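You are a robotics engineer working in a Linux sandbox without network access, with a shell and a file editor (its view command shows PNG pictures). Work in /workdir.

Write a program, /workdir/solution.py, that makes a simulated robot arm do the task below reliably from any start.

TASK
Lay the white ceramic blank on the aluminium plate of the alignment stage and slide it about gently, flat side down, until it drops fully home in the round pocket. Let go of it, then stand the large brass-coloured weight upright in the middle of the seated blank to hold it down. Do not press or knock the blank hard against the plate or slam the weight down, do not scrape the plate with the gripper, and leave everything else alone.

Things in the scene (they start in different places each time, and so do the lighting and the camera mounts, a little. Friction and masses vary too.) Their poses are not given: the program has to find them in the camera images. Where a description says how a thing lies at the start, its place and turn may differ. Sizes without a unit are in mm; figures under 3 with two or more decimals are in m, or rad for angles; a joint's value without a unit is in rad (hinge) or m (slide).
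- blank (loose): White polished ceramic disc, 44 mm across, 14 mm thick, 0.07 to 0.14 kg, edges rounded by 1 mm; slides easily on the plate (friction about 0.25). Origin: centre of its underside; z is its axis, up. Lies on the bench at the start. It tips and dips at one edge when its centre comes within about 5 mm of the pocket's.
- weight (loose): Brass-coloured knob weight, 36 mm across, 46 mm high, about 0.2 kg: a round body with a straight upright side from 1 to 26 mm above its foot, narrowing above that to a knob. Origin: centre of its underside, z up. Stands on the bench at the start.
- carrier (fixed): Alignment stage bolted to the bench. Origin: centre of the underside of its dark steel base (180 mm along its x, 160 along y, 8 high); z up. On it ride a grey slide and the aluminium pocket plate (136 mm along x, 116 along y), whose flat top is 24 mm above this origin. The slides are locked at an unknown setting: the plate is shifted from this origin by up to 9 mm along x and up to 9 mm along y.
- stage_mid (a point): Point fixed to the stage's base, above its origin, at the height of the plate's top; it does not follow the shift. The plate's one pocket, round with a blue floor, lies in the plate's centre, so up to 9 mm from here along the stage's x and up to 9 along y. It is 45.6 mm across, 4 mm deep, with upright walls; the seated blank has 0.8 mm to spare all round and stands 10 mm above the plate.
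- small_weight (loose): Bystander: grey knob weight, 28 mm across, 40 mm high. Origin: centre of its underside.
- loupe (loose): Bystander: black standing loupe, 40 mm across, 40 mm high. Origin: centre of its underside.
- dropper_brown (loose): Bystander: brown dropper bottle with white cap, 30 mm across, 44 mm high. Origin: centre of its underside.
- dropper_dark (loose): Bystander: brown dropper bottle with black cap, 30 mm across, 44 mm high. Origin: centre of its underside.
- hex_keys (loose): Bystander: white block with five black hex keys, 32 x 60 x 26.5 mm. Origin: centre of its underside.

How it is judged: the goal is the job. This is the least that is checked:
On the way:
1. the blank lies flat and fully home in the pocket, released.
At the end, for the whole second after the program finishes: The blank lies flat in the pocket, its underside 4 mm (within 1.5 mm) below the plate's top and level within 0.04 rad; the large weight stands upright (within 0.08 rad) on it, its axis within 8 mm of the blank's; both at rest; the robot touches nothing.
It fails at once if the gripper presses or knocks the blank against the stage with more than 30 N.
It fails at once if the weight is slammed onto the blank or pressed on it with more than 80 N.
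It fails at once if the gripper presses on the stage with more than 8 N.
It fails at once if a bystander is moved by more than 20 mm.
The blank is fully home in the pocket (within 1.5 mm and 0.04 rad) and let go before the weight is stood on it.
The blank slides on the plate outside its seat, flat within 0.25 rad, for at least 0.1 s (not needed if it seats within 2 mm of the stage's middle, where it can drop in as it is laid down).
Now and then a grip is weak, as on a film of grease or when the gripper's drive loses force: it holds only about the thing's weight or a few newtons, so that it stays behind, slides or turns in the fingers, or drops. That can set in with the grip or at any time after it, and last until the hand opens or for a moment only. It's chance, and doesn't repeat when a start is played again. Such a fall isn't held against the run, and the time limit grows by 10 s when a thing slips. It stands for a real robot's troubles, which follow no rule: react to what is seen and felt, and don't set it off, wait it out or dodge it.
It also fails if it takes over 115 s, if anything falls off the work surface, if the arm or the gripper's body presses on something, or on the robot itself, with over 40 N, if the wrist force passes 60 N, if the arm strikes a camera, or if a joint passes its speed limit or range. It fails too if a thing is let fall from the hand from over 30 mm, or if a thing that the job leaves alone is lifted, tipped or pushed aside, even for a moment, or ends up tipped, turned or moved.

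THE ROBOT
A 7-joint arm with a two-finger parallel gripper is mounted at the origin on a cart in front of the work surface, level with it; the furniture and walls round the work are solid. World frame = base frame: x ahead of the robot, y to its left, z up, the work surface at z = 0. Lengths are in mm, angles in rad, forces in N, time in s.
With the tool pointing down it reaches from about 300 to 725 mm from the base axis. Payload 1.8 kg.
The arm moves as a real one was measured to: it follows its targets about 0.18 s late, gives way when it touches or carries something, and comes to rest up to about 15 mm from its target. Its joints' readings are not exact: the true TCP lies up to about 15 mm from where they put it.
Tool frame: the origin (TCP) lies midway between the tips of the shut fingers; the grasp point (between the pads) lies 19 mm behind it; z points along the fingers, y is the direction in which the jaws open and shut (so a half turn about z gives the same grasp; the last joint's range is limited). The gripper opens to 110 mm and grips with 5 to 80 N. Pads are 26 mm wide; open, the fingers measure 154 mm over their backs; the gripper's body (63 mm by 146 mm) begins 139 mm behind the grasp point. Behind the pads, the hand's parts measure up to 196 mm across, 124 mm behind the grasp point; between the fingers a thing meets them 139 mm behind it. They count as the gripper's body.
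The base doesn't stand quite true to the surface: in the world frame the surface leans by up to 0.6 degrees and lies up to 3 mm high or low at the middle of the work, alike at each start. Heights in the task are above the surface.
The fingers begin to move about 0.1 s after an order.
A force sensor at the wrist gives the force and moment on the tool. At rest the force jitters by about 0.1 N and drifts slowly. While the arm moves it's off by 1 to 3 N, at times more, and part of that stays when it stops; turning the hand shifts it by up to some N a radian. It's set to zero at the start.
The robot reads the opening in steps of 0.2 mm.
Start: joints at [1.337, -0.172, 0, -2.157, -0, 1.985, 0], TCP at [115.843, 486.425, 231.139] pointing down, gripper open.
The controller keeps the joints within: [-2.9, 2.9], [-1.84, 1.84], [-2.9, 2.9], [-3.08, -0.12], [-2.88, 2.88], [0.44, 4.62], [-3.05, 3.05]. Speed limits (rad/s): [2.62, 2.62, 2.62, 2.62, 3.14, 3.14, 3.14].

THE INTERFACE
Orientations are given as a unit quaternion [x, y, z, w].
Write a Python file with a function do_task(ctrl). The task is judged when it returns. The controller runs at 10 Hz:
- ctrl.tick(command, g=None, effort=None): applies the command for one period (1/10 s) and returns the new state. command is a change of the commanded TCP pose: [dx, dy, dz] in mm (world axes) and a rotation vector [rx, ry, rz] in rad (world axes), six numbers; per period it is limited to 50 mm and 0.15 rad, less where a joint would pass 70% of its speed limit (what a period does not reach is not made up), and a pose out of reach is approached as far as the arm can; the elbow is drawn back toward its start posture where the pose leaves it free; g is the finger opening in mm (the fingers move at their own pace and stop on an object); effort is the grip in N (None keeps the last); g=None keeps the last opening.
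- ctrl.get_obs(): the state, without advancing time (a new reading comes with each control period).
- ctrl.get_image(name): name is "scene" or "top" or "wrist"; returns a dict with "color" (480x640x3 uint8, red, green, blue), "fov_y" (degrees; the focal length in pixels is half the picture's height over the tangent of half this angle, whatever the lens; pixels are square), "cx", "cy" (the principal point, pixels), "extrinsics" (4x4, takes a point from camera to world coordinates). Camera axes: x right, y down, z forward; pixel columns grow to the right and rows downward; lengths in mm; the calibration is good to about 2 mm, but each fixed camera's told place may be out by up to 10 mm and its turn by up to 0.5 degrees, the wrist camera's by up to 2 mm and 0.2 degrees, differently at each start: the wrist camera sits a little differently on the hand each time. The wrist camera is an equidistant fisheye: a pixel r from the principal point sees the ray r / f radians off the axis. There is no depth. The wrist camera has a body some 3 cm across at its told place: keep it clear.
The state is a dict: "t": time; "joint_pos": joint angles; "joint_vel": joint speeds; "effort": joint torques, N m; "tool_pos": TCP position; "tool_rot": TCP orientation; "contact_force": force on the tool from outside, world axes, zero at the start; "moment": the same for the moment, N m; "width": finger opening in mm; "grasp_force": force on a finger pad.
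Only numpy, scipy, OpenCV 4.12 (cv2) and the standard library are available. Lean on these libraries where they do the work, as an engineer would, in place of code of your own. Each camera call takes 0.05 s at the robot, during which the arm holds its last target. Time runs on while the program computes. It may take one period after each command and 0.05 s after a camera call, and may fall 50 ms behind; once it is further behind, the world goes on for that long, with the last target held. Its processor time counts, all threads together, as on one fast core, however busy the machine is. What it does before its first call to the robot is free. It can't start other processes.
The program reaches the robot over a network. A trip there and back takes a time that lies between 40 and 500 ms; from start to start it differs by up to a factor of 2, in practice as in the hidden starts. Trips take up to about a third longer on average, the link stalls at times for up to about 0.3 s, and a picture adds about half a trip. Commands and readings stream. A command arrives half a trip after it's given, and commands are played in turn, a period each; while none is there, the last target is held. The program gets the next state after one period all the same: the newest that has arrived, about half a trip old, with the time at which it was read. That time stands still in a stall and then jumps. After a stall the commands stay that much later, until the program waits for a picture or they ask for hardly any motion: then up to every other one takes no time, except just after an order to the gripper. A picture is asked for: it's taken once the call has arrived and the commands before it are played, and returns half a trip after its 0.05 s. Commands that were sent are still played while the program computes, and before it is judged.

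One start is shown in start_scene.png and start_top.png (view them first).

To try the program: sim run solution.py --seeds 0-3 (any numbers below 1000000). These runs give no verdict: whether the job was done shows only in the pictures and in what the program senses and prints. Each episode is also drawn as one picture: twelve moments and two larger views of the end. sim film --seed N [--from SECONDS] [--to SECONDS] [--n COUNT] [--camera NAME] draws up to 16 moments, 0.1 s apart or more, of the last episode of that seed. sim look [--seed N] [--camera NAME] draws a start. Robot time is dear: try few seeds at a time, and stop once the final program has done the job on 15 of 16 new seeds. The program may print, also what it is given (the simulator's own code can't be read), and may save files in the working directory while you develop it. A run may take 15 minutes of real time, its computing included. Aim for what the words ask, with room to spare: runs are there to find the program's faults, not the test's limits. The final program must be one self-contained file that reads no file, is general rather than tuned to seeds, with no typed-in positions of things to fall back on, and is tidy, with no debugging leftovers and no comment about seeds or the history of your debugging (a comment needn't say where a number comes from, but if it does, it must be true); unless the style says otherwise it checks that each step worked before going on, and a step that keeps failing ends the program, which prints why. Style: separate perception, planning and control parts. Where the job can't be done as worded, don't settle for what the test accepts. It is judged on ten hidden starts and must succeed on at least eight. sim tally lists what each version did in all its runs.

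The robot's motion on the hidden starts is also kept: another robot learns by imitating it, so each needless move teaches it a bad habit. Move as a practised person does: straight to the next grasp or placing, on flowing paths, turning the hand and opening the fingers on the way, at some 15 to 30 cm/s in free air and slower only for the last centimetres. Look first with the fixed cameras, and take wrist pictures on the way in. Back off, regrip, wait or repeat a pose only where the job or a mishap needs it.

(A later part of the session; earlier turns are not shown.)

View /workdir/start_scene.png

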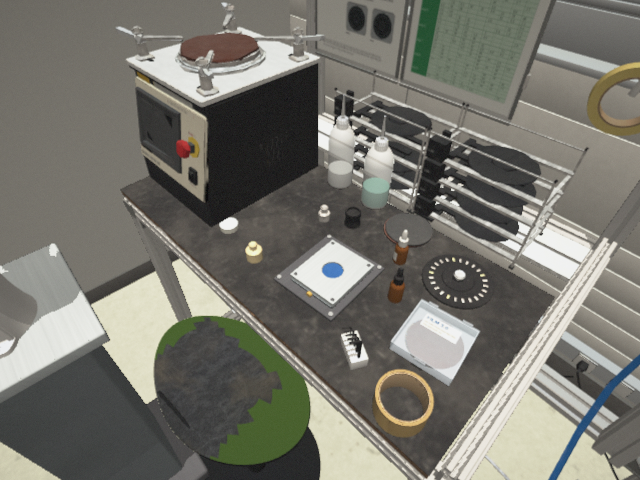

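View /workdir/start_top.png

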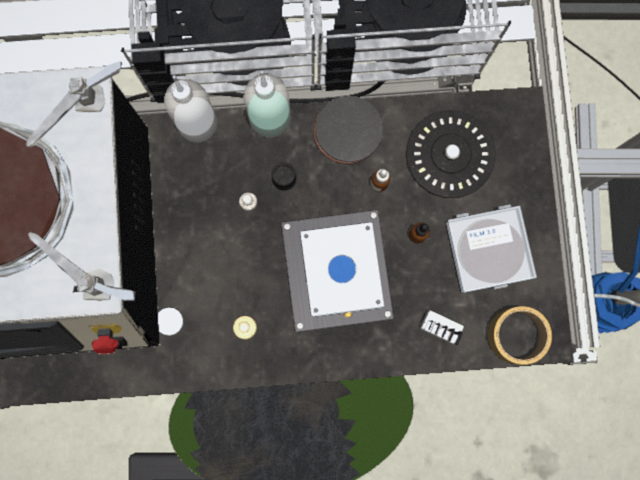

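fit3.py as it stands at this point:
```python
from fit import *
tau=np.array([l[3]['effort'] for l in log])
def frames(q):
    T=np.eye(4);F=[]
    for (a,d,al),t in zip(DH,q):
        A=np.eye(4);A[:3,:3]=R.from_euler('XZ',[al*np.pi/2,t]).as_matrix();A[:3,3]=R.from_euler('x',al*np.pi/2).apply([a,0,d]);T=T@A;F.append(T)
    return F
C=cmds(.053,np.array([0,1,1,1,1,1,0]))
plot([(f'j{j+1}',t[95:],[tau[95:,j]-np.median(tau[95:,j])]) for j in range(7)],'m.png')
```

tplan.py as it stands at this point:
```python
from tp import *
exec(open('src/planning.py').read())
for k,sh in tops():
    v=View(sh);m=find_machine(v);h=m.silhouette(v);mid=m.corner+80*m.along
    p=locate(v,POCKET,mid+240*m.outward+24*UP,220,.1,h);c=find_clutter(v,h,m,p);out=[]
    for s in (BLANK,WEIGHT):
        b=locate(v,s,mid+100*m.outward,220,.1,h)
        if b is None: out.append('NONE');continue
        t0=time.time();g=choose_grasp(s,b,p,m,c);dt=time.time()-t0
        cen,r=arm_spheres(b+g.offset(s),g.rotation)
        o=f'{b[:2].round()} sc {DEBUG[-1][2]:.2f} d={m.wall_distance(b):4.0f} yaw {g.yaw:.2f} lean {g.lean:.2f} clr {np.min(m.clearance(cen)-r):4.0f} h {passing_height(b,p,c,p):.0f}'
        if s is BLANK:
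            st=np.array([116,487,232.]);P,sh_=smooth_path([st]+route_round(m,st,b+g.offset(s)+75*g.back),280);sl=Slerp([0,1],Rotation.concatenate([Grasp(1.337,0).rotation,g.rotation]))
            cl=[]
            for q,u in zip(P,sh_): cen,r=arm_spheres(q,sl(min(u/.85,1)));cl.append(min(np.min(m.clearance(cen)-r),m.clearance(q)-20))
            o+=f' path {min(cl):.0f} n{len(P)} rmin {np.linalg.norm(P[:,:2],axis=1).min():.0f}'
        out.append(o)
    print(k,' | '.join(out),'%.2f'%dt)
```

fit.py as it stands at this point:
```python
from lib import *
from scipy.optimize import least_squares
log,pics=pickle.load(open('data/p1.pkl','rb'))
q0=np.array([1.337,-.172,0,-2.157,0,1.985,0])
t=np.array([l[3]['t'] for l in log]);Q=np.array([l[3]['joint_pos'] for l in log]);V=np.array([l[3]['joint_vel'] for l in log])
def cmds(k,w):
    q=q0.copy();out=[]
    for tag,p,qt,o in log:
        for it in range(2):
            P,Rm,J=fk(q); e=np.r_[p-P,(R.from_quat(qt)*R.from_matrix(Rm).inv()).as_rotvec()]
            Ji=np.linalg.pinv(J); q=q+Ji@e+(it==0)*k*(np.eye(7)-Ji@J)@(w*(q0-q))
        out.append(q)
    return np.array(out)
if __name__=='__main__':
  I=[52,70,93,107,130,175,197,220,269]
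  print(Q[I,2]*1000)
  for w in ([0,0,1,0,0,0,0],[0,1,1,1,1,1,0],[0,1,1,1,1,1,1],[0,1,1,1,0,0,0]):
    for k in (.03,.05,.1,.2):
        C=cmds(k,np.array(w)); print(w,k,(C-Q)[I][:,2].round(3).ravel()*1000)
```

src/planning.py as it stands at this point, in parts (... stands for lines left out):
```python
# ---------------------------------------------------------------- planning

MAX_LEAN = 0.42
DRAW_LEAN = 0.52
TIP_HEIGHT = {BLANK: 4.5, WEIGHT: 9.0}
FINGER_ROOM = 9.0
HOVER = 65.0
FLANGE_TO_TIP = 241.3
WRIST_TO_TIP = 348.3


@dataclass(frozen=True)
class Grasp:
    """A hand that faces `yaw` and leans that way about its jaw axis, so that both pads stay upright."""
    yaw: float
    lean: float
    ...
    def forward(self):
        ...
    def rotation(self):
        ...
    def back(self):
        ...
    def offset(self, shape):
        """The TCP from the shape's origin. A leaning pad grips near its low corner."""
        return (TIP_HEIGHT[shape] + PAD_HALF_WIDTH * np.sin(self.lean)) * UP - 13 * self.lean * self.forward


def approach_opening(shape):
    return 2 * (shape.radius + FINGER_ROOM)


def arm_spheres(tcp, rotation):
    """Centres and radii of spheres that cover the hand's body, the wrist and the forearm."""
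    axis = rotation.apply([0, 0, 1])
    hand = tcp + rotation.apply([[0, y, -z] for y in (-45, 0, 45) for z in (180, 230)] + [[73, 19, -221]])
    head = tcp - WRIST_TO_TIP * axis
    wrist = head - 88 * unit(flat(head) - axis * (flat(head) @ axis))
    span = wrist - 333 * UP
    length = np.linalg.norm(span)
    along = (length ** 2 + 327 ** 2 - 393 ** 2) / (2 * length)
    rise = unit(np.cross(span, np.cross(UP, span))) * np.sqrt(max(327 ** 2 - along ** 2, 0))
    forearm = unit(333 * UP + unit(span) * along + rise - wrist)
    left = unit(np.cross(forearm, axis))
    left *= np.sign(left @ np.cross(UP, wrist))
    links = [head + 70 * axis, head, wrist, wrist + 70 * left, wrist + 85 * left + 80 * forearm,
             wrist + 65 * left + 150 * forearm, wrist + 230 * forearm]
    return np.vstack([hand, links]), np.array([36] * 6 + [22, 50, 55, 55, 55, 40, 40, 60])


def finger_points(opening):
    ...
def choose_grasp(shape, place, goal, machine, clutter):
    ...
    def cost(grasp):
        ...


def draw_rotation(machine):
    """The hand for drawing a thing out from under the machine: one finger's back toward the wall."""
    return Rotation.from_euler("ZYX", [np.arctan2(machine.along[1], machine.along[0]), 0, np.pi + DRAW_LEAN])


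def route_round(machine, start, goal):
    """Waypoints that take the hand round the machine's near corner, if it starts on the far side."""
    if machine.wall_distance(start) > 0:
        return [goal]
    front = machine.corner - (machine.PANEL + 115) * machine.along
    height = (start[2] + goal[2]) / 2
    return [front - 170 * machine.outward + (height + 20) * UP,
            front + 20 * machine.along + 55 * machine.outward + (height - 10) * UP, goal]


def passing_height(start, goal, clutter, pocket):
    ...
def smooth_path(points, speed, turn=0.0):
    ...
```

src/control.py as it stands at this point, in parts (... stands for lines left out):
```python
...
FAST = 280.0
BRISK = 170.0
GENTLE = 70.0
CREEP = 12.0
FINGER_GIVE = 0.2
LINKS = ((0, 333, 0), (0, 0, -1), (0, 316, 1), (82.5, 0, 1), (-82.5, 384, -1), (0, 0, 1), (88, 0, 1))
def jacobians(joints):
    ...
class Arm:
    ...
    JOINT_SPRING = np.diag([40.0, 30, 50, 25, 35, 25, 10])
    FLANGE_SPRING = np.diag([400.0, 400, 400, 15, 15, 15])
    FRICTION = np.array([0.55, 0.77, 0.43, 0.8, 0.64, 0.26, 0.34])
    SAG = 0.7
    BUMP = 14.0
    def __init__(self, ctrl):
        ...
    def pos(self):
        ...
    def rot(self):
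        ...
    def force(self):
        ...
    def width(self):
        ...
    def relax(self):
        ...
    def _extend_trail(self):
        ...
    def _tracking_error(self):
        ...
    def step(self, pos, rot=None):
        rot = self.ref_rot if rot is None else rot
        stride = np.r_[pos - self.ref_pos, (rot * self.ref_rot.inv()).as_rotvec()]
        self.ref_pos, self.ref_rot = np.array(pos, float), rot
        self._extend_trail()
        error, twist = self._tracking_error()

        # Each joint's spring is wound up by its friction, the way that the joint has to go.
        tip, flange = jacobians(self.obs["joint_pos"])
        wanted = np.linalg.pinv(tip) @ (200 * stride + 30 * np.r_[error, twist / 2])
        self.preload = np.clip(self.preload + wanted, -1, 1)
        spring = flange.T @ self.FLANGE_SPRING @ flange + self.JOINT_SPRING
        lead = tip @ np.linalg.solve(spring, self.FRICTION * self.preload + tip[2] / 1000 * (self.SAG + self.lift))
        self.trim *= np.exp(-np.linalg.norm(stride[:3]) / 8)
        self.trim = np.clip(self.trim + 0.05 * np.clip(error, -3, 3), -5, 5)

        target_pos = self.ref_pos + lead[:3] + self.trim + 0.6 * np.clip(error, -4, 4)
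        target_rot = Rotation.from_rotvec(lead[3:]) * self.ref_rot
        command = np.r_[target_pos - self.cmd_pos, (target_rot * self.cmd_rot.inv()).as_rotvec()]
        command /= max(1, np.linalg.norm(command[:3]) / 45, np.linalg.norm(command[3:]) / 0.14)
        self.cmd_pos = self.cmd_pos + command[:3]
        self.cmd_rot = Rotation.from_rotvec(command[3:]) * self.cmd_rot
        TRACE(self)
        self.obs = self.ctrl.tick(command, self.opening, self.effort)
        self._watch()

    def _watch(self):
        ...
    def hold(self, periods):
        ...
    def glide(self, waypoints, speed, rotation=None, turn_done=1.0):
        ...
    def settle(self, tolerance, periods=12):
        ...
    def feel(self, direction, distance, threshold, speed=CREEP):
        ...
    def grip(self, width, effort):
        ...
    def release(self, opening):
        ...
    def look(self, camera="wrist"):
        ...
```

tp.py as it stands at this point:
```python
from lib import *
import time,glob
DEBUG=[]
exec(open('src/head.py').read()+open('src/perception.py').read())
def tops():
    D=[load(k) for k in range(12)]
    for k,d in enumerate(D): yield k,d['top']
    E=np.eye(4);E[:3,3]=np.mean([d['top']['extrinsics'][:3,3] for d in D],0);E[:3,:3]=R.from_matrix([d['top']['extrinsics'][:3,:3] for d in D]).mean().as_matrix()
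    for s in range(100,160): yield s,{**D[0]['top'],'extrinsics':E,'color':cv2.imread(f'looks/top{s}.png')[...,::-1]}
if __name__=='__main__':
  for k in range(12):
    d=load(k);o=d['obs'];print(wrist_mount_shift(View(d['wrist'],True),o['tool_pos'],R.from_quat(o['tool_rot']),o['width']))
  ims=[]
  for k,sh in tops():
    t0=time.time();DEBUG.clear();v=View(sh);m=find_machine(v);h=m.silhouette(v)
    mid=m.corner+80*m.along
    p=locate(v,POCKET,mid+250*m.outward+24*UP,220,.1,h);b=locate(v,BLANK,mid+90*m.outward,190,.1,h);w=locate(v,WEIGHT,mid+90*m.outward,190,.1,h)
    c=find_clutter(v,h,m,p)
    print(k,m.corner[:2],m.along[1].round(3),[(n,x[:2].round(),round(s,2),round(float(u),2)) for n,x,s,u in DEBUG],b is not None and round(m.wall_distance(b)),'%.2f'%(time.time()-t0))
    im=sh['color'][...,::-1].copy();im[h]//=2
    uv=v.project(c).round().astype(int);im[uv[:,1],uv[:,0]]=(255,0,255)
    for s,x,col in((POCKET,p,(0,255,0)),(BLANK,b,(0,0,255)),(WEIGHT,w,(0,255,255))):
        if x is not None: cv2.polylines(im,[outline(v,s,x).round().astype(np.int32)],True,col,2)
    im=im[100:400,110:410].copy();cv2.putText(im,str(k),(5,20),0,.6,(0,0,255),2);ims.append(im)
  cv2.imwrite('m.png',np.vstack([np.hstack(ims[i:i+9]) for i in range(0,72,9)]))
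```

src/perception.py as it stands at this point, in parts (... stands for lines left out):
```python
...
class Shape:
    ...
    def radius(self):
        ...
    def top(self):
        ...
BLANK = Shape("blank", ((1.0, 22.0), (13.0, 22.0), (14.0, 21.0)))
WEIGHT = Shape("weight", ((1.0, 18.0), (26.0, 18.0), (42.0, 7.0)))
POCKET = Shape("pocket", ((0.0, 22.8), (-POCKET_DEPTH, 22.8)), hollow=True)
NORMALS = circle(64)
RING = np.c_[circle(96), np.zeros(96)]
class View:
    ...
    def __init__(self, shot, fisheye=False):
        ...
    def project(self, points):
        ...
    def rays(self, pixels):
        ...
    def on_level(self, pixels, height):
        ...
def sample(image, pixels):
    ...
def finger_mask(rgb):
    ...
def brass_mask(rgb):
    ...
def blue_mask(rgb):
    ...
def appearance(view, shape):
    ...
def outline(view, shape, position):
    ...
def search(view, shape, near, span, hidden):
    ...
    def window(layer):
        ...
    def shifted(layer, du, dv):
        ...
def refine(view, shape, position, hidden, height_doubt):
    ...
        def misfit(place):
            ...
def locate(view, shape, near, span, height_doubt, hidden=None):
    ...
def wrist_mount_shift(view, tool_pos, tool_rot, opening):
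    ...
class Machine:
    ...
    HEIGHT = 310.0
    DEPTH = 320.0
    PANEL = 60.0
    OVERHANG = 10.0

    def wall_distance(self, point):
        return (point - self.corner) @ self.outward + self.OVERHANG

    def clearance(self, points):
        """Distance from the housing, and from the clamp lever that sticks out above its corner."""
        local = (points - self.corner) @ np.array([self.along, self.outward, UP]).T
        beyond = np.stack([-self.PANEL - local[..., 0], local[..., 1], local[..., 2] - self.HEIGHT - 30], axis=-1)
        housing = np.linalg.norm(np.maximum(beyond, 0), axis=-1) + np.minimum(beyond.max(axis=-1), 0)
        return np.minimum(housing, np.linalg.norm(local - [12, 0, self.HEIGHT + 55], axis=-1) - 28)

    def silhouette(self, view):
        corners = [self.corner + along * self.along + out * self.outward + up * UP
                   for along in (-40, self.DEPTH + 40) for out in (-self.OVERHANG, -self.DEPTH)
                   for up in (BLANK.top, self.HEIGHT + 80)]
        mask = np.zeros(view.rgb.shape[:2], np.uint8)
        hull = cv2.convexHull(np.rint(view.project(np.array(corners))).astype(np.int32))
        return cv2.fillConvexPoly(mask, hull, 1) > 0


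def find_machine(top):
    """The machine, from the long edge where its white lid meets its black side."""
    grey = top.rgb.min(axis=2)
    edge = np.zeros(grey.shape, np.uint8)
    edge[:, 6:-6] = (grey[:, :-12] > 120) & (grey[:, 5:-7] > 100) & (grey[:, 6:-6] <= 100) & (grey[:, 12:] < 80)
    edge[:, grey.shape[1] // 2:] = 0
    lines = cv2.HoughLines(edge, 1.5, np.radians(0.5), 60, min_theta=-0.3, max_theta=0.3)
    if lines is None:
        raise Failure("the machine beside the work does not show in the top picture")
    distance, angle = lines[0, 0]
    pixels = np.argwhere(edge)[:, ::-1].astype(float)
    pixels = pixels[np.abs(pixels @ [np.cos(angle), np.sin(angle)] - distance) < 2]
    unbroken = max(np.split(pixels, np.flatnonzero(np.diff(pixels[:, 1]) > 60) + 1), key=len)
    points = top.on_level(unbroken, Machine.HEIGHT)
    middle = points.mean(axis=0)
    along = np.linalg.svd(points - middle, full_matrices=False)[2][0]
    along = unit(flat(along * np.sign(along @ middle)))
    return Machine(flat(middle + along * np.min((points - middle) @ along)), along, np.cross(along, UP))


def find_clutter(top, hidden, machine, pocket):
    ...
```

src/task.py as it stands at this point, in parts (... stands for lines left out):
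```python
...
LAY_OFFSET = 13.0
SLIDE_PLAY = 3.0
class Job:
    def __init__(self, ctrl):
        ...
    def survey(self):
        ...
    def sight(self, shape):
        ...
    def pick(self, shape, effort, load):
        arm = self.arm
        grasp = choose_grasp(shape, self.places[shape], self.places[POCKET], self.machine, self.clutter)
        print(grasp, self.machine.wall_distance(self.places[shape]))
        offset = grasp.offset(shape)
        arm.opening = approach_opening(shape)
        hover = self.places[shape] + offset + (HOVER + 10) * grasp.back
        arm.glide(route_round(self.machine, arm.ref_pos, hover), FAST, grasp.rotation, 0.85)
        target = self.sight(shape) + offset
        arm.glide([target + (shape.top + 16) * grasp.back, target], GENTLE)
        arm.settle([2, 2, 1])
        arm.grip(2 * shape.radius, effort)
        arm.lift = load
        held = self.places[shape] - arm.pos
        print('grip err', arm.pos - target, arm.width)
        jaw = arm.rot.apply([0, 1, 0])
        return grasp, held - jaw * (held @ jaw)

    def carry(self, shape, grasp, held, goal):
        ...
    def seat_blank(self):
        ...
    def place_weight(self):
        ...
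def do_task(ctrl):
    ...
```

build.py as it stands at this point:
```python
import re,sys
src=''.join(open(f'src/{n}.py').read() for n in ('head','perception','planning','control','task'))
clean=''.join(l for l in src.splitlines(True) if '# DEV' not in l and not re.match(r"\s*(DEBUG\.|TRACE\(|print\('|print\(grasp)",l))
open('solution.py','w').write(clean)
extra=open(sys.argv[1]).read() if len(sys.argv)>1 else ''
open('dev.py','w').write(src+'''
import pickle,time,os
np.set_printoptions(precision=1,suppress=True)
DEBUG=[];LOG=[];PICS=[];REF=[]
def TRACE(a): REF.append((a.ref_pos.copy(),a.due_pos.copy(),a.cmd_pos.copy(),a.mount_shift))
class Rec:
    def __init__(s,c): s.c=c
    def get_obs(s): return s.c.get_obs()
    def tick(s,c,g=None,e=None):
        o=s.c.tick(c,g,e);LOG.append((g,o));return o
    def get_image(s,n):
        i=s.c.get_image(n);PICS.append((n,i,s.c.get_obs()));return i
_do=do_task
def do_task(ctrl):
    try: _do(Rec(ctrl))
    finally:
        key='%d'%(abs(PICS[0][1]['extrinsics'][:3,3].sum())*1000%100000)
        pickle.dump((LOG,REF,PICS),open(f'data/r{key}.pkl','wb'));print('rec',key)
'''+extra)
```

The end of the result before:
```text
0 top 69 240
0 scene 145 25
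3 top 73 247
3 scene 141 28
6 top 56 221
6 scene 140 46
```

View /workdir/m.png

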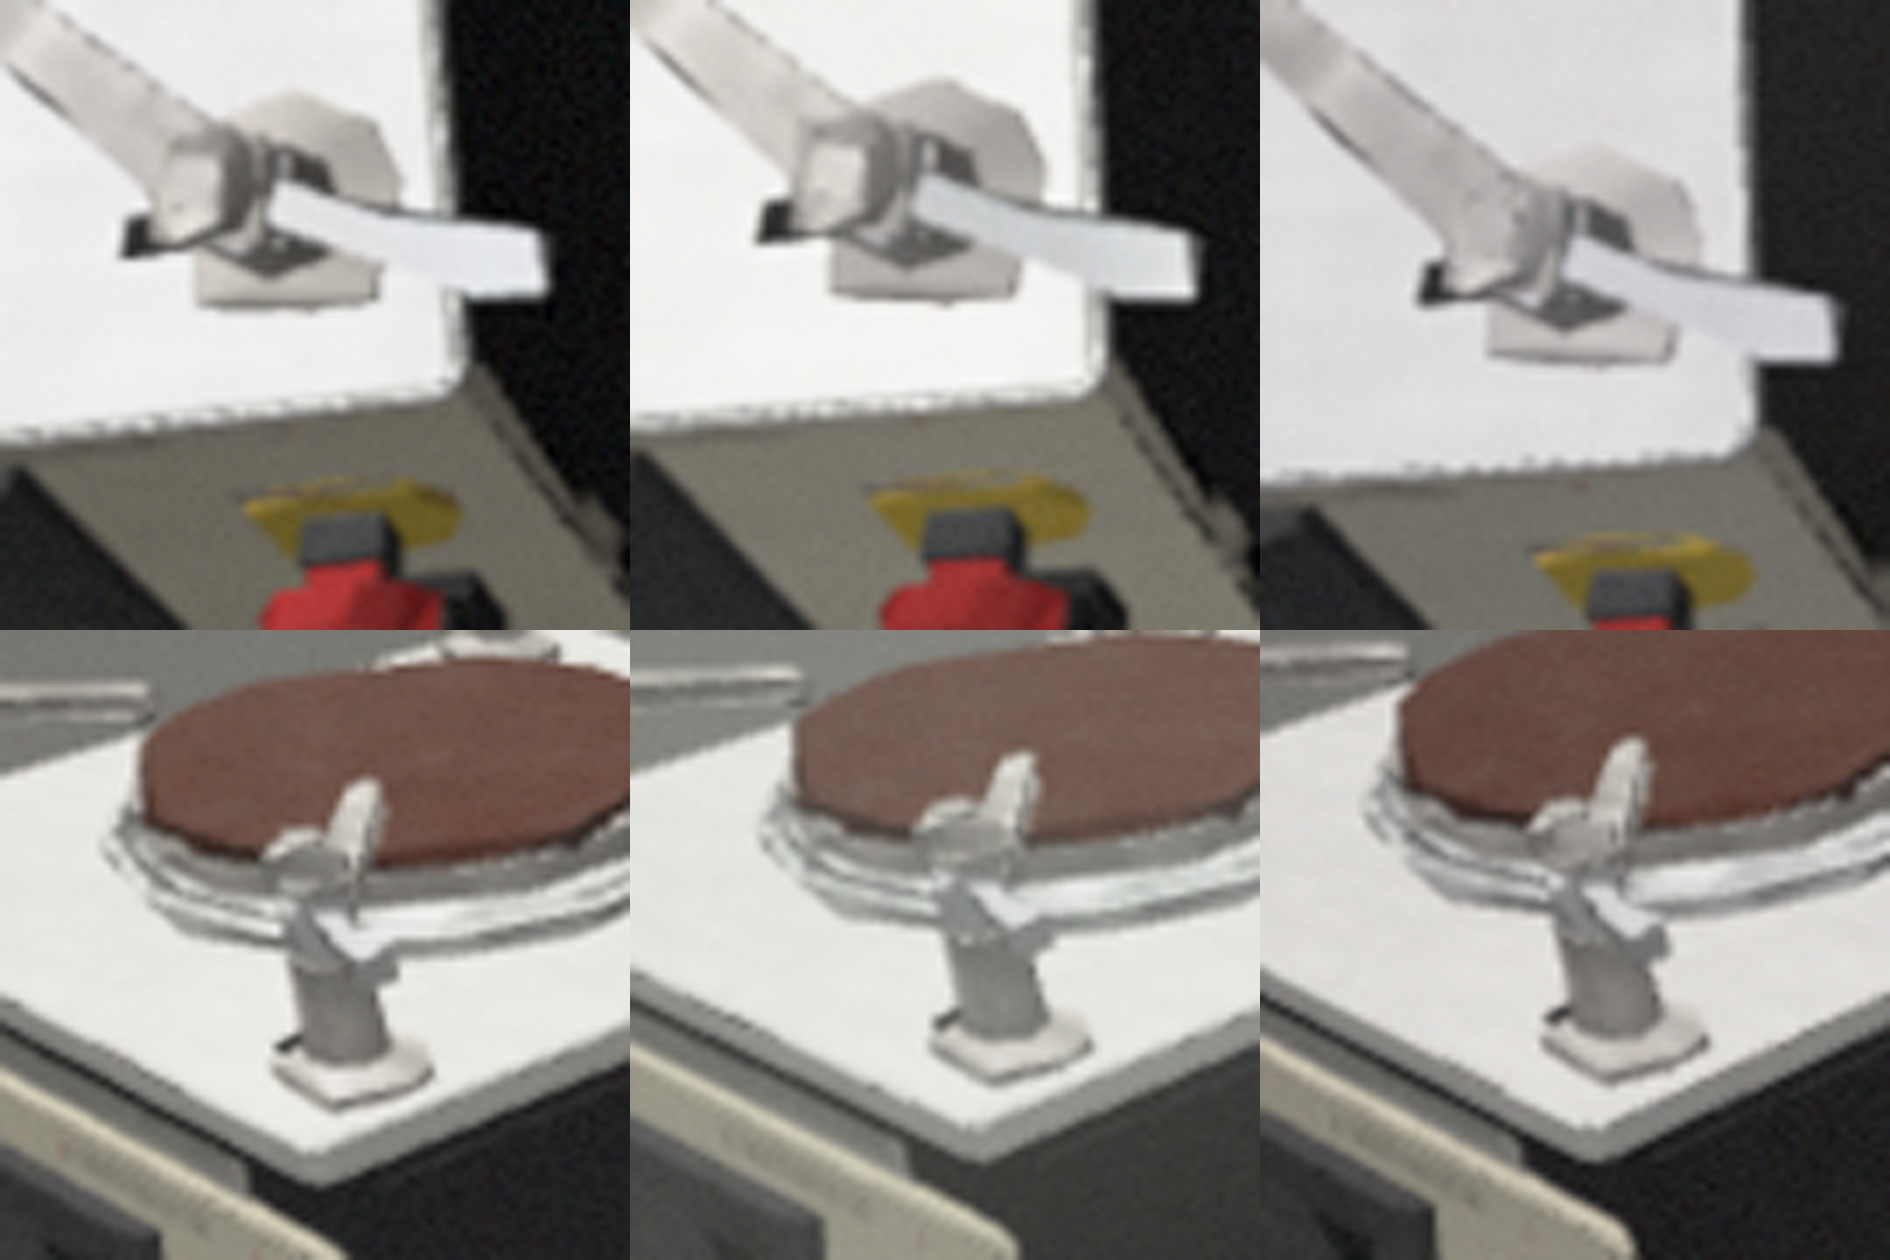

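```bash
cd /workdir; python3 -c "
from tp import *
from fit3 import frames
exec(open('src/planning.py').read())
for k,ot,os_,pts in ((0,(69,240),(145,25),[((545,262),(375,325)),((462,385),(315,530)),((205,185),(305,225))]),(3,(73,247),(141,28),[((565,265),(392,295)),((472,380),(348,505)),((215,175),(325,195))]),(6,(56,221),(140,46),[((575,328),(388,298)),((492,440),(330,500)),((245,245),(310,195))])):
  d=load(k);m=find_machine(View(d['top']))
  for a,b in pts:
    p,e=tri([ray(d['top'],np.array(a)/7+ot-.5),ray(d['scene'],np.array(b)/7+os_-.5)]);print(k,p,e[0].round(1),np.array([m.along,m.outward,UP])@(p-m.corner))
LOG,REF,PICS=pickle.load(open('data/r2262.pkl','rb'))
o=[o for g,o in LOG if o['t']>19.4][0];F=frames(o['joint_pos'])[4];print(F)
m=find_machine(View(PICS[0][1]));c=m.corner+[-13.2,-9.6,.5]
for z in (360,375):
  tip=c+8*m.along+30*m.outward+z*UP;print(tip,(tip-F[:3,3])@F[:3,:3])
cen,r=arm_spheres(o['tool_pos'],R.from_quat(o['tool_rot']));print(((cen-F[:3,3])@F[:3,:3])[7:])
" ; python3 -c "
from tp import *
from fit3 import frames
log,pics=pickle.load(open('data/p1.pkl','rb'))
ims=[]
for i in (2,4):
  F=frames(pics[i]['obs']['joint_pos'])[4];sh=pics[i]['top']
  Z,Y=np.meshgrid(np.arange(100,-330,-.6),np.arange(180,-150,-.6),indexing='ij')
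  uv=proj(sh,F[:3,3]+Y[...,None]*F[:3,1]+Z[...,None]*F[:3,2]).astype(np.float32);o=cv2.remap(sh['color'][...,::-1].copy(),uv[...,0],uv[...,1],1)
  for z in range(-300,100,50): cv2.line(o,(0,int((100-z)/.6)),(600,int((100-z)/.6)),(0,160,0));cv2.putText(o,str(z),(0,int((100-z)/.6)),0,.4,(0,0,255))
  for y in range(-100,180,50): cv2.line(o,(int((180-y)/.6),0),(int((180-y)/.6),800),(0,160,0));cv2.putText(o,str(y),(int((180-y)/.6),12),0,.4,(0,0,255))
  ims.append(o)
cv2.imwrite('m.png',np.hstack(ims))"
```

View /workdir/m.png

```text
0 [502.3  -73.82 363.8 ] 6.5 [ 11.21  22.82 363.8 ]
0 [485.77 -46.65 306.36] 6.2 [ -3.2   -5.53 306.36]
0 [517.26 -16.63 369.2 ] 6.1 [ 30.48 -33.06 369.2 ]
3 [504.19 -78.49 370.95] 3.6 [ 14.51  25.69 370.95]
3 [489.39 -51.85 313.4 ] 2.4 [  1.62  -1.93 313.4 ]
3 [519.8  -21.82 377.06] 2.3 [ 34.07 -29.74 377.06]
6 [497.07 -83.61 375.73] 0.9 [ 13.92  27.64 375.73]
6 [481.22 -57.41 319.94] 1.1 [  0.28   0.24 319.94]
6 [509.86 -28.45 381.13] 0.2 [ 31.21 -26.27 381.13]
[[  -0.52    0.6     0.61  447.93]
 [   0.61    0.76   -0.23 -193.81]
 [  -0.6     0.25   -0.76  369.84]
 [   0.      0.      0.      1.  ]]
[486.45 -90.82 360.5 ] [48.02 99.08  7.38]
[486.45 -90.82 375.5 ] [ 39.02 102.87  -4.01]
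[[  -0.38    0.    112.44]
 [ -55.01    0.     68.69]
 [  -1.35  -19.35    1.68]
 [  -0.99   50.64    1.24]
 [  15.42   65.06  -77.17]
 [  29.61   44.56 -145.57]
 [  45.61  -21.02 -223.47]]
```

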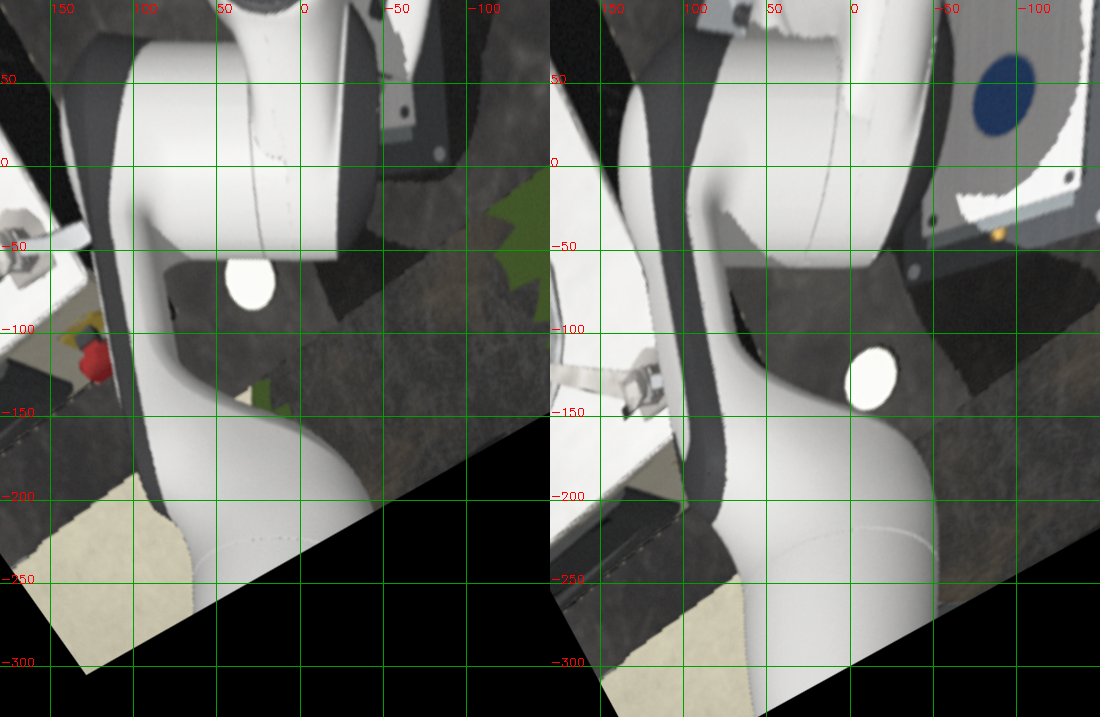

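```bash
cd /workdir; python3 - <<'E'
s=open('src/planning.py').read()
a=s.index("def arm_spheres");b=s.index("def route_round")
s=s[:a]+'''def link_frames(joints):
    """The seven links' frames, for any number of joint vectors at once."""
    frame, frames = np.eye(4), []
    for (reach, rise, twist), angle in zip(LINKS, np.moveaxis(joints, -1, 0)):
        level = 1 - abs(twist)
        mount = np.array([[1, 0, 0, reach], [0, level, -twist, -twist * rise],
                          [0, twist, level, level * rise], [0, 0, 0, 1]])
        turn = np.tile(np.eye(4), np.shape(angle) + (1, 1))
        turn[..., 0, 0] = turn[..., 1, 1] = np.cos(angle)
        turn[..., 1, 0], turn[..., 0, 1] = np.sin(angle), -np.sin(angle)
        frame = frame @ mount @ turn
        frames.append(frame)
    return np.stack(frames, axis=-3)


def tool_jacobian(frames, length):
    """The point `length` along the last joint's axis, and its Jacobian."""
    origins, axes = frames[..., :3, 3], frames[..., :3, 2]
    point = origins[..., -1:, :] + length * axes[..., -1:, :]
    return point[..., 0, :], np.concatenate([np.cross(axes, point - origins), axes], axis=-1).swapaxes(-1, -2)


def arm_postures(positions, rotations):
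    """The joints for each TCP pose, with the elbow drawn toward its rest posture, and the distance left."""
    joints = np.tile(REST_POSTURE, (len(positions), 1))
    joints[:, 0] = np.arctan2(positions[:, 1], positions[:, 0])
    joints[:, 6] = joints[:, 0] - rotations.as_euler("ZYX")[:, 0]
    for _ in range(10):
        frames = link_frames(joints)
        tips, jacobian = tool_jacobian(frames, WRIST_TO_TIP)
        twist = (rotations * Rotation.from_matrix(frames[:, -1, :3, :3]).inv()).as_rotvec()
        draw = (0.7 * (REST_POSTURE - joints) * [0, 1, 1, 1, 1, 1, 0])[..., None]
        change = draw + np.linalg.pinv(jacobian) @ (np.c_[positions - tips, twist][..., None] - jacobian @ draw)
        joints += np.clip(change[..., 0], -0.4, 0.4)
    return joints, np.linalg.norm(positions - tips, axis=1)


def arm_clearance(positions, rotations, machine):
    """For each TCP pose, the gap between the arm and the tall things; far below zero if out of reach."""
    joints, miss = arm_postures(positions, rotations)
    frames = link_frames(joints)
    gaps = np.where((miss > 5) | (joints[:, 3] > -0.8) | (np.abs(joints[:, 6]) > 2.9), -100.0, np.inf)
    for link, spheres in ((4, FOREARM_SPHERES), (6, HAND_SPHERES)):
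        centres = spheres[:, :3] @ frames[:, link, :3, :3].swapaxes(1, 2) + frames[:, link, None, :3, 3]
        gaps = np.minimum(gaps, np.min(machine.clearance(centres) - spheres[:, 3], axis=1))
    return gaps


def choose_grasp(shape, place, goal, machine, clutter):
    """The most upright grasp that keeps the arm and the fingers off other things, and the arm's clearance."""
    square = np.arctan2(machine.outward[1], machine.outward[0])
    grasps = [Grasp(square + turn, lean) for turn in np.linspace(-1.2, 1.2, 9)
              for lean in np.arange(0, MAX_LEAN[shape] + 0.01, 0.07)]
    rotations = Rotation.concatenate([grasp.rotation for grasp in grasps])
    offsets = np.array([grasp.offset(shape) for grasp in grasps])
    clearance = np.minimum(*(arm_clearance(spot + offsets, rotations, machine) for spot in (place, goal)))

    fingers = np.array([[x, side * (approach_opening(shape) / 2 + 2 + 0.3 * z), -z]
                        for x in (-PAD_HALF_WIDTH, 0, PAD_HALF_WIDTH) for side in (-1, 1) for z in (0, 20, 40)])
    tips = (place + offsets)[:, None] + fingers @ rotations.as_matrix().swapaxes(1, 2)
    others = cKDTree(clutter[np.linalg.norm(flat(clutter - place), axis=1) > shape.radius + 12, :2])
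    room = np.minimum(others.query(tips[..., :2])[0], machine.clearance(tips) + machine.OVERHANG + 15).min(axis=1)

    awkward = np.array([14 * grasp.lean + 2.5 * abs(grasp.yaw - square) for grasp in grasps])
    best = np.argmin(0.8 * np.maximum(ARM_MARGIN - clearance, 0) + np.maximum(18 - room, 0) + awkward)
    return grasps[best], clearance[best]


def draw_rotation(machine):
    """The hand for drawing a thing out from under the machine: one finger's back toward the wall."""
    return Rotation.from_euler("ZYX", [np.arctan2(machine.along[1], machine.along[0]), 0, np.pi + DRAW_LEAN])


'''+s[b:]
s=s.replace("MAX_LEAN = 0.42\nDRAW_LEAN = 0.52\n","MAX_LEAN = {BLANK: 0.42, WEIGHT: 0.63}\nDRAW_LEAN = 0.62\nARM_MARGIN = 16.0\n")
s=s.replace("""FLANGE_TO_TIP = 241.3
WRIST_TO_TIP = 348.3
""",'''
# The arm: its links (reach, rise, sense of the quarter twist) and spheres (x, y, z, radius) that cover it.
LINKS = ((0, 333, 0), (0, 0, -1), (0, 316, 1), (82.5, 0, 1), (-82.5, 384, -1), (0, 0, 1), (88, 0, 1))
REST_POSTURE = np.array([1.337, -0.172, 0, -2.157, 0, 1.985, 0])
WRIST_TO_FLANGE = 107.0
WRIST_TO_TIP = 348.3
FOREARM_SPHERES = np.array([[x, 106 + 0.2 * z, z, 24] for x in (-26, 0, 26) for z in range(-200, 21, 20)]
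                           + [[0, y, 0, 52] for y in (0, 30, 60, 80)] + [[0, 0, -220, 60]], float)
HAND_SPHERES = np.array([[x, y, z, 20] for x in (-16, 16) for y in (-57, 0, 57) for z in (125, 150, 185)]
                        + [[73, 19, 127, 26], [0, 0, 70, 52], [0, 0, 0, 55]], float)
''')
s=s.replace("- 13 * self.lean * self.forward","- 13 * min(self.lean, 0.42) * self.forward")
open('src/planning.py','w').write(s)
s=open('src/control.py').read()
a=s.index("LINKS = ");b=s.index("class Arm")
s=s[:a]+"\n\n"+s[b:]
s=s.replace('''        tip, flange = jacobians(self.obs["joint_pos"])
''','''        frames = link_frames(np.asarray(self.obs["joint_pos"], float))
        tip = tool_jacobian(frames, WRIST_TO_TIP)[1]
        flange = np.diag([1e-3, 1e-3, 1e-3, 1, 1, 1]) @ tool_jacobian(frames, WRIST_TO_FLANGE)[1]
''')
open('src/control.py','w').write(s)
s=open('src/perception.py').read()
a=s.index("    def clearance");b=s.index("    def silhouette")
s=s[:a]+'''    def clearance(self, points):
        """Distance from the housing, from the clamp above its corner and from the bottles level with its rear."""
        local = (points - self.corner) @ np.array([self.along, self.outward, UP]).T
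        along, out, up = np.moveaxis(local, -1, 0)

        def box(*beyond):
            return np.linalg.norm(np.maximum(beyond, 0), axis=0) + np.minimum(np.max(beyond, axis=0), 0)

        return np.min([box(-self.PANEL - along, out, up - self.HEIGHT - 5),
                       box(-along, out + 15, up - self.HEIGHT - 75),
                       box(np.abs(along - 16) - 12, out - 29, np.abs(up - self.HEIGHT - 60) - 10),
                       box(self.DEPTH - 20 - along, up - 180),
                       box(self.DEPTH - along, up - 250)], axis=0)

'''+s[b:]
s=s.replace("""    pixels = pixels[np.abs(pixels @ [np.cos(angle), np.sin(angle)] - distance) < 2]
""","""    pixels = pixels[np.abs(pixels @ [np.cos(angle), np.sin(angle)] - distance) < 3.5]
""")
open('src/perception.py','w').write(s)
s=open('src/task.py').read()
s=s.replace("grasp = choose_grasp","grasp, clearance = choose_grasp").replace("print(grasp, ","print(grasp, clearance, ")
open('src/task.py','w').write(s)
s=open('build.py').read()
s=s.replace("LOG.append((g,o))","o['cmd']=np.array(c);LOG.append((g,o))")
open('build.py','w').write(s)
s=open('tplan.py').read()
s=s.replace("g=choose_grasp","g,cl0=choose_grasp").replace("        cen,r=arm_spheres(b+g.offset(s),g.rotation)\n","").replace("np.min(m.clearance(cen)-r):4.0f","cl0:4.0f")
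s=s.replace("""            cl=[]
            for q,u in zip(P,sh_): cen,r=arm_spheres(q,sl(min(u/.85,1)));cl.append(min(np.min(m.clearance(cen)-r),m.clearance(q)-20))
""","""            cl=arm_clearance(P,sl(np.minimum(sh_/.85,1)),m);dr=arm_clearance(np.array([b+14*UP+m.outward*(6-m.wall_distance(b))]),Rotation.concatenate([draw_rotation(m)]),m)[0]
""").replace("rmin {np.linalg.norm(P[:,:2],axis=1).min():.0f}","draw {dr:.0f}")
open('tplan.py','w').write(s)
E
python3 tplan.py; python3 -c "
from tp import *
exec(open('src/planning.py').read())
LOG,REF,PICS=pickle.load(open('data/r2262.pkl','rb'))
o=[o for g,o in LOG if o['t']>19.4][0];m=find_machine(View(PICS[0][1]));m=replace(m,corner=m.corner+[-13.2,-9.6,.5])
r=R.from_quat([o['tool_rot']]);print(arm_clearance(o['tool_pos'][None],r,m),arm_postures(o['tool_pos'][None],r),o['joint_pos'])"
```

```text
0 [ 523. -230.] sc 1.00 d= 190 yaw -1.50 lean 0.14 clr   24 h 48 path 23 n38 draw 11 | [ 522. -116.] sc 0.97 d=  76 yaw -1.50 lean 0.49 clr   29 h 60 0.04
1 [ 638. -113.] sc 1.00 d=  74 yaw -1.49 lean 0.35 clr   18 h 60 path 19 n41 draw 24 | [424. -78.] sc 0.95 d=  22 yaw -2.39 lean 0.28 clr   15 h 60 0.04
2 [595. -30.] sc 0.83 d=   4 yaw -1.49 lean 0.42 clr  -20 h 60 path 15 n39 draw 24 | [689. -78.] sc 1.00 d=  59 yaw -1.49 lean 0.35 clr   14 h 60 0.04
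3 [ 444. -118.] sc 1.00 d=  71 yaw -2.40 lean 0.21 clr   16 h 60 path -100 n33 draw 22 | [ 690. -166.] sc 1.00 d= 136 yaw -0.60 lean 0.21 clr   14 h 60 0.05
4 [441. -72.] sc 1.00 d=  22 yaw -2.10 lean 0.42 clr   17 h 60 path -100 n34 draw 20 | [ 622. -173.] sc 0.79 d= 136 yaw -1.50 lean 0.28 clr   25 h 60 0.04
5 [530. -92.] sc 1.00 d=  52 yaw -0.90 lean 0.42 clr    1 h 60 path 3 n37 draw 11 | [ 564. -178.] sc 0.83 d= 140 yaw -1.50 lean 0.28 clr   19 h 60 0.04
6 [ 675. -247.] sc 1.00 d= 215 yaw -1.49 lean 0.07 clr   21 h 60 path 29 n43 draw 23 | [563. -61.] sc 0.76 d=  20 yaw -1.49 lean 0.63 clr   25 h 48 0.04
7 [600. -72.] sc 1.00 d=  36 yaw -1.49 lean 0.42 clr    8 h 48 path 15 n39 draw 23 | [ 423. -162.] sc 0.88 d= 111 yaw -1.49 lean 0.21 clr   18 h 48 0.04
8 [ 495. -130.] sc 1.00 d=  89 yaw -1.50 lean 0.42 clr   19 h 60 path 13 n35 draw 12 | [ 620. -180.] sc 0.88 d= 148 yaw -1.50 lean 0.28 clr   30 h 60 0.04
9 [647. -42.] sc 0.83 d=   6 yaw -1.50 lean 0.42 clr  -16 h 60 path 16 n41 draw 24 | [ 426. -169.] sc 0.86 d= 116 yaw -1.50 lean 0.21 clr   21 h 60 0.04
10 [ 583. -235.] sc 1.00 d= 198 yaw -1.49 lean 0.14 clr   25 h 48 path 24 n40 draw 19 | [ 470. -117.] sc 0.99 d=  72 yaw -1.49 lean 0.49 clr   26 h 60 0.04
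11 [ 470. -173.] sc 1.00 d= 126 yaw -1.49 lean 0.35 clr   31 h 60 path 16 n36 draw 12 | [ 566. -144.] sc 1.00 d= 105 yaw -1.19 lean 0.35 clr   17 h 48 0.04
100 [534. -27.] sc 0.75 d=  -3 yaw -1.52 lean 0.14 clr  -42 h 60 path -36 n37 draw 12 | [ 503. -104.] sc 0.90 d=  72 yaw -1.52 lean 0.49 clr   25 h 60 0.04
101 [627. -22.] sc 0.57 d= -14 yaw -1.53 lean 0.42 clr  -37 h 60 path 14 n40 draw 24 | [ 412. -100.] sc 0.95 d=  54 yaw -1.53 lean 0.14 clr   22 h 60 0.04
102 [ 547. -153.] sc 1.00 d=  95 yaw -1.47 lean 0.42 clr   20 h 48 path 15 n38 draw 10 | [666. -92.] sc 1.00 d=  47 yaw -1.47 lean 0.42 clr   21 h 60 0.04
103 [ 434. -211.] sc 1.00 d= 174 yaw -1.51 lean 0.07 clr   19 h 48 path 23 n35 draw 21 | [511. -75.] sc 0.88 d=  43 yaw -1.81 lean 0.56 clr   17 h 48 0.04
104 [ 536. -145.] sc 1.00 d=  98 yaw -1.50 lean 0.42 clr   24 h 48 path 13 n37 draw 10 | [ 412. -161.] sc 0.98 d= 106 yaw -1.50 lean 0.00 clr   23 h 60 0.04
105 [ 608. -126.] sc 1.00 d=  74 yaw -1.48 lean 0.42 clr   16 h 60 path 15 n40 draw 21 | [ 701. -182.] sc 0.89 d= 139 yaw -2.08 lean 0.28 clr   16 h 60 0.04
106 [658. -26.] sc 0.89 d=  12 yaw -1.53 lean 0.42 clr   -9 h 60 path 14 n40 draw 24 | [ 421. -173.] sc 1.00 d= 148 yaw -1.53 lean 0.00 clr   20 h 60 0.04
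107 [ 787. -110.] sc 0.37 d=  84 yaw -2.39 lean 0.42 clr  -25 h 60 path -100 n45 draw -100 | [ 581. -109.] sc 0.88 d=  67 yaw -1.19 lean 0.42 clr   20 h 60 0.04
108 [ 604. -122.] sc 1.00 d=  74 yaw -1.23 lean 0.42 clr   17 h 60 path 7 n40 draw 19 | [ 667. -251.] sc 0.98 d= 206 yaw -1.53 lean 0.07 clr   17 h 60 0.04
109 [ 637. -190.] sc 1.00 d= 153 yaw -1.53 lean 0.21 clr   23 h 60 path 23 n41 draw 24 | [ 440. -103.] sc 0.93 d=  57 yaw -2.43 lean 0.28 clr   16 h 60 0.04
110 [706. -60.] sc 1.00 d=  29 yaw -1.53 lean 0.42 clr   -2 h 60 path 15 n43 draw -22 | [ 553. -170.] sc 0.99 d= 133 yaw -1.53 lean 0.35 clr   37 h 48 0.04
111 [ 545. -185.] sc 1.00 d= 134 yaw -1.48 lean 0.35 clr   34 h 48 path 17 n38 draw 14 | [ 643. -144.] sc 0.91 d= 103 yaw -0.88 lean 0.28 clr   16 h 60 0.04
112 [ 474. -193.] sc 1.00 d= 132 yaw -2.10 lean 0.35 clr   29 h 60 path -100 n36 draw 11 | [588. -98.] sc 0.99 d=  46 yaw -2.10 lean 0.63 clr   21 h 48 0.04
113 [ 533. -166.] sc 1.00 d= 121 yaw -1.53 lean 0.35 clr   24 h 48 path 15 n37 draw 11 | [ 446. -159.] sc 0.86 d= 110 yaw -1.83 lean 0.21 clr   17 h 60 0.04
114 [ 644. -177.] sc 1.00 d= 139 yaw -1.52 lean 0.28 clr   28 h 60 path 20 n41 draw 24 | [ 556. -186.] sc 0.75 d= 142 yaw -1.52 lean 0.28 clr   21 h 60 0.04
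115 [ 428. -111.] sc 1.00 d=  59 yaw -2.41 lean 0.21 clr   18 h 48 path -100 n33 draw 22 | [ 524. -134.] sc 0.85 d=  87 yaw -1.51 lean 0.42 clr   15 h 48 0.04
116 [706. -59.] sc 1.00 d=  47 yaw -1.83 lean 0.42 clr   15 h 60 path -100 n42 draw -22 | [577. -49.] sc 0.92 d=  33 yaw -1.23 lean 0.49 clr   19 h 60 0.04
117 [ 710. -132.] sc 1.00 d=  87 yaw -1.83 lean 0.35 clr   19 h 60 path -100 n43 draw -12 | [ 480. -158.] sc 0.94 d= 103 yaw -1.83 lean 0.35 clr   16 h 60 0.04
118 [622. -72.] sc 1.00 d=  41 yaw -1.52 lean 0.42 clr   17 h 60 path 15 n40 draw 24 | [ 509. -175.] sc 0.94 d= 138 yaw -1.52 lean 0.28 clr   17 h 48 0.04
119 [ 508. -172.] sc 1.00 d= 141 yaw -1.48 lean 0.28 clr   19 h 60 path 19 n36 draw 11 | [ 477. -241.] sc 0.87 d= 207 yaw -2.68 lean 0.14 clr   42 h 60 0.04
120 [582. -19.] sc 0.75 d=  -5 yaw -1.49 lean 0.42 clr  -29 h 48 path 15 n38 draw 19 | [ 440. -114.] sc 0.83 d=  78 yaw -1.49 lean 0.00 clr   12 h 60 0.04
121 [ 550. -166.] sc 1.00 d= 133 yaw -1.50 lean 0.35 clr   34 h 48 path 16 n38 draw 14 | [467. -67.] sc 1.00 d=  28 yaw -1.50 lean 0.63 clr   32 h 60 0.04
122 [656. -12.] sc 0.70 d=  -6 yaw -1.48 lean 0.42 clr  -27 h 48 path 17 n41 draw 24 | [ 430. -164.] sc 0.95 d= 125 yaw -1.48 lean 0.00 clr   15 h 60 0.04
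123 [ 449. -199.] sc 1.00 d= 154 yaw -1.52 lean 0.14 clr   25 h 60 path 22 n35 draw 24 | [634. -93.] sc 0.99 d=  58 yaw -1.22 lean 0.42 clr   21 h 60 0.04
124 [493. -66.] sc 0.65 d=  11 yaw -1.50 lean 0.14 clr  -41 h 60 path -32 n37 draw 10 | [ 536. -172.] sc 0.99 d= 120 yaw -1.50 lean 0.35 clr   22 h 60 0.04
125 [ 691. -188.] sc 1.00 d= 143 yaw -1.52 lean 0.21 clr   17 h 60 path 24 n43 draw 12 | [ 547. -179.] sc 0.92 d= 127 yaw -1.52 lean 0.35 clr   30 h 48 0.04
126 [ 569. -156.] sc 1.00 d= 132 yaw -1.49 lean 0.35 clr   33 h 60 path 17 n38 draw 15 | [ 657. -125.] sc 0.95 d= 108 yaw -1.49 lean 0.28 clr   22 h 60 0.04
127 [622. -78.] sc 1.00 d=  37 yaw -1.50 lean 0.42 clr   12 h 60 path 16 n40 draw 24 | [ 578. -181.] sc 0.99 d= 136 yaw -1.50 lean 0.28 clr   17 h 60 0.04
128 [ 513. -200.] sc 1.00 d= 162 yaw -1.18 lean 0.28 clr   33 h 60 path 14 n37 draw 11 | [578. -21.] sc 0.64 d= -11 yaw -1.78 lean 0.63 clr   -7 h 60 0.04
129 [663. -28.] sc 0.75 d=  -4 yaw -1.53 lean 0.42 clr  -25 h 60 path 15 n41 draw 15 | [ 494. -162.] sc 0.99 d= 124 yaw -1.53 lean 0.35 clr   27 h 48 0.04
130 [594. -15.] sc 0.69 d=  -9 yaw -1.48 lean 0.42 clr  -33 h 60 path 15 n39 draw 20 | [ 533. -113.] sc 0.82 d=  82 yaw -1.48 lean 0.49 clr   34 h 60 0.04
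131 [569. -68.] sc 0.92 d=  16 yaw -1.53 lean 0.42 clr  -36 h 48 path 13 n38 draw 11 | [ 646. -211.] sc 0.89 d= 162 yaw -1.53 lean 0.21 clr   22 h 48 0.03
132 [ 524. -191.] sc 1.00 d= 158 yaw -1.53 lean 0.21 clr   17 h 48 path 19 n37 draw 11 | [657. -71.] sc 0.98 d=  44 yaw -1.53 lean 0.42 clr   17 h 60 0.04
133 [ 679. -201.] sc 1.00 d= 166 yaw -1.49 lean 0.14 clr   18 h 60 path 28 n43 draw 9 | [ 402. -148.] sc 0.93 d=  89 yaw -1.49 lean 0.00 clr   20 h 48 0.03
134 [ 448. -132.] sc 1.00 d=  79 yaw -1.80 lean 0.42 clr   15 h 48 path 25 n34 draw 14 | [ 641. -249.] sc 1.00 d= 209 yaw -2.10 lean 0.07 clr   16 h 60 0.03
135 [577. -83.] sc 1.00 d=  37 yaw -1.22 lean 0.35 clr  -14 h 60 path 11 n38 draw 13 | [ 610. -224.] sc 1.00 d= 180 yaw -1.52 lean 0.21 clr   33 h 48 0.04
136 [582. -89.] sc 1.00 d=  55 yaw -0.93 lean 0.42 clr   12 h 60 path 3 n39 draw 17 | [ 623. -207.] sc 0.88 d= 175 yaw -2.13 lean 0.21 clr   16 h 60 0.04
137 [ 570. -190.] sc 1.00 d= 148 yaw -1.49 lean 0.28 clr   25 h 48 path 19 n39 draw 13 | [ 451. -226.] sc 0.85 d= 174 yaw -1.49 lean 0.07 clr   21 h 60 0.04
138 [ 542. -177.] sc 1.00 d= 138 yaw -1.51 lean 0.28 clr   16 h 60 path 19 n38 draw 13 | [ 450. -101.] sc 0.98 d=  56 yaw -2.11 lean 0.42 clr   22 h 60 0.04
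139 [598. -98.] sc 1.00 d=  55 yaw -1.23 lean 0.42 clr   25 h 48 path 8 n40 draw 24 | [ 449. -178.] sc 0.98 d= 131 yaw -1.53 lean 0.28 clr   18 h 60 0.04
140 [616. -30.] sc 0.92 d=  16 yaw -1.51 lean 0.42 clr   -7 h 60 path 14 n39 draw 24 | [ 446. -118.] sc 0.99 d=  94 yaw -2.41 lean 0.14 clr   16 h 48 0.04
141 [404. -69.] sc 1.00 d=  37 yaw -2.71 lean 0.21 clr   21 h 48 path -100 n32 draw 24 | [ 653. -137.] sc 1.00 d= 120 yaw -0.91 lean 0.21 clr   19 h 60 0.04
142 [427. -83.] sc 1.00 d=  58 yaw -2.12 lean 0.14 clr   18 h 48 path -100 n33 draw 22 | [ 589. -125.] sc 0.94 d= 108 yaw -1.52 lean 0.35 clr   22 h 60 0.04
143 [649. -83.] sc 1.00 d=  44 yaw -1.49 lean 0.42 clr   19 h 60 path 16 n41 draw 24 | [ 450. -165.] sc 1.00 d= 109 yaw -1.79 lean 0.28 clr   22 h 60 0.04
144 [593. -13.] sc 0.57 d= -15 yaw -1.49 lean 0.42 clr  -39 h 60 path 15 n39 draw 24 | [ 591. -117.] sc 0.85 d=  88 yaw -1.19 lean 0.35 clr   18 h 48 0.04
145 [ 538. -212.] sc 1.00 d= 178 yaw -1.53 lean 0.14 clr   16 h 48 path 22 n38 draw 11 | [ 530. -129.] sc 0.88 d=  95 yaw -1.53 lean 0.42 clr   23 h 60 0.04
146 [ 454. -235.] sc 1.00 d= 179 yaw -1.78 lean 0.07 clr   21 h 48 path 27 n36 draw 18 | [ 548. -119.] sc 0.97 d=  72 yaw -1.48 lean 0.49 clr   25 h 60 0.04
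147 [ 650. -207.] sc 1.00 d= 189 yaw -0.88 lean 0.14 clr   26 h 60 path 28 n42 draw 24 | [436. -96.] sc 1.00 d=  59 yaw -2.08 lean 0.35 clr   20 h 48 0.04
148 [ 514. -231.] sc 1.00 d= 176 yaw -1.81 lean 0.14 clr   17 h 48 path -100 n37 draw 11 | [700. -83.] sc 0.98 d=  39 yaw -1.51 lean 0.42 clr   18 h 60 0.04
149 [ 594. -178.] sc 1.00 d= 145 yaw -1.53 lean 0.28 clr   27 h 60 path 20 n39 draw 24 | [ 475. -180.] sc 0.99 d= 142 yaw -1.53 lean 0.28 clr   27 h 60 0.03
150 [ 678. -141.] sc 1.00 d= 103 yaw -1.51 lean 0.28 clr   25 h 60 path 23 n42 draw 7 | [582. -96.] sc 0.70 d=  53 yaw -1.21 lean 0.42 clr   18 h 60 0.04
151 [ 529. -141.] sc 1.00 d=  91 yaw -1.50 lean 0.42 clr   18 h 48 path 13 n37 draw 10 | [630. -98.] sc 1.00 d=  54 yaw -1.20 lean 0.42 clr   20 h 60 0.04
152 [ 680. -193.] sc 1.00 d= 159 yaw -1.52 lean 0.14 clr   15 h 60 path 26 n42 draw 12 | [540. -79.] sc 0.93 d=  38 yaw -1.52 lean 0.56 clr   18 h 48 0.04
153 [ 675. -220.] sc 1.00 d= 198 yaw -1.52 lean 0.07 clr   15 h 60 path 27 n42 draw 23 | [ 411. -248.] sc 0.96 d= 212 yaw -1.52 lean 0.00 clr   49 h 60 0.03
154 [ 557. -114.] sc 1.00 d=  77 yaw -1.22 lean 0.42 clr    9 h 48 path 5 n38 draw 13 | [ 656. -194.] sc 0.91 d= 161 yaw -1.52 lean 0.21 clr   28 h 60 0.04
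155 [ 643. -160.] sc 1.00 d= 139 yaw -1.53 lean 0.28 clr   30 h 60 path 19 n41 draw 24 | [ 517. -126.] sc 0.70 d=  99 yaw -1.53 lean 0.42 clr   27 h 48 0.04
156 [ 422. -101.] sc 1.00 d=  45 yaw -2.41 lean 0.21 clr   17 h 60 path -100 n33 draw 21 | [ 536. -150.] sc 1.00 d= 101 yaw -1.51 lean 0.42 clr   28 h 48 0.04
157 [630. -58.] sc 1.00 d=  30 yaw -1.51 lean 0.42 clr    7 h 48 path 15 n40 draw 24 | [ 478. -122.] sc 0.97 d=  85 yaw -1.51 lean 0.42 clr   15 h 60 0.04
158 [ 470. -104.] sc 1.00 d=  72 yaw -2.13 lean 0.42 clr   19 h 60 path -100 n34 draw 14 | [540. -60.] sc 1.00 d=  31 yaw -1.23 lean 0.63 clr   32 h 60 0.03
159 [459. -61.] sc 0.59 d=   4 yaw -1.79 lean 0.21 clr  -11 h 48 path -1 n35 draw 12 | [ 580. -177.] sc 0.97 d= 129 yaw -1.19 lean 0.28 clr   16 h 48 0.04
[-15.71] (array([[-0.49,  0.31,  0.09, -2.12,  0.35,  2.24,  0.86]]), array([0.])) [-0.54  0.32  0.14 -2.12  0.33  2.25  0.87]
```

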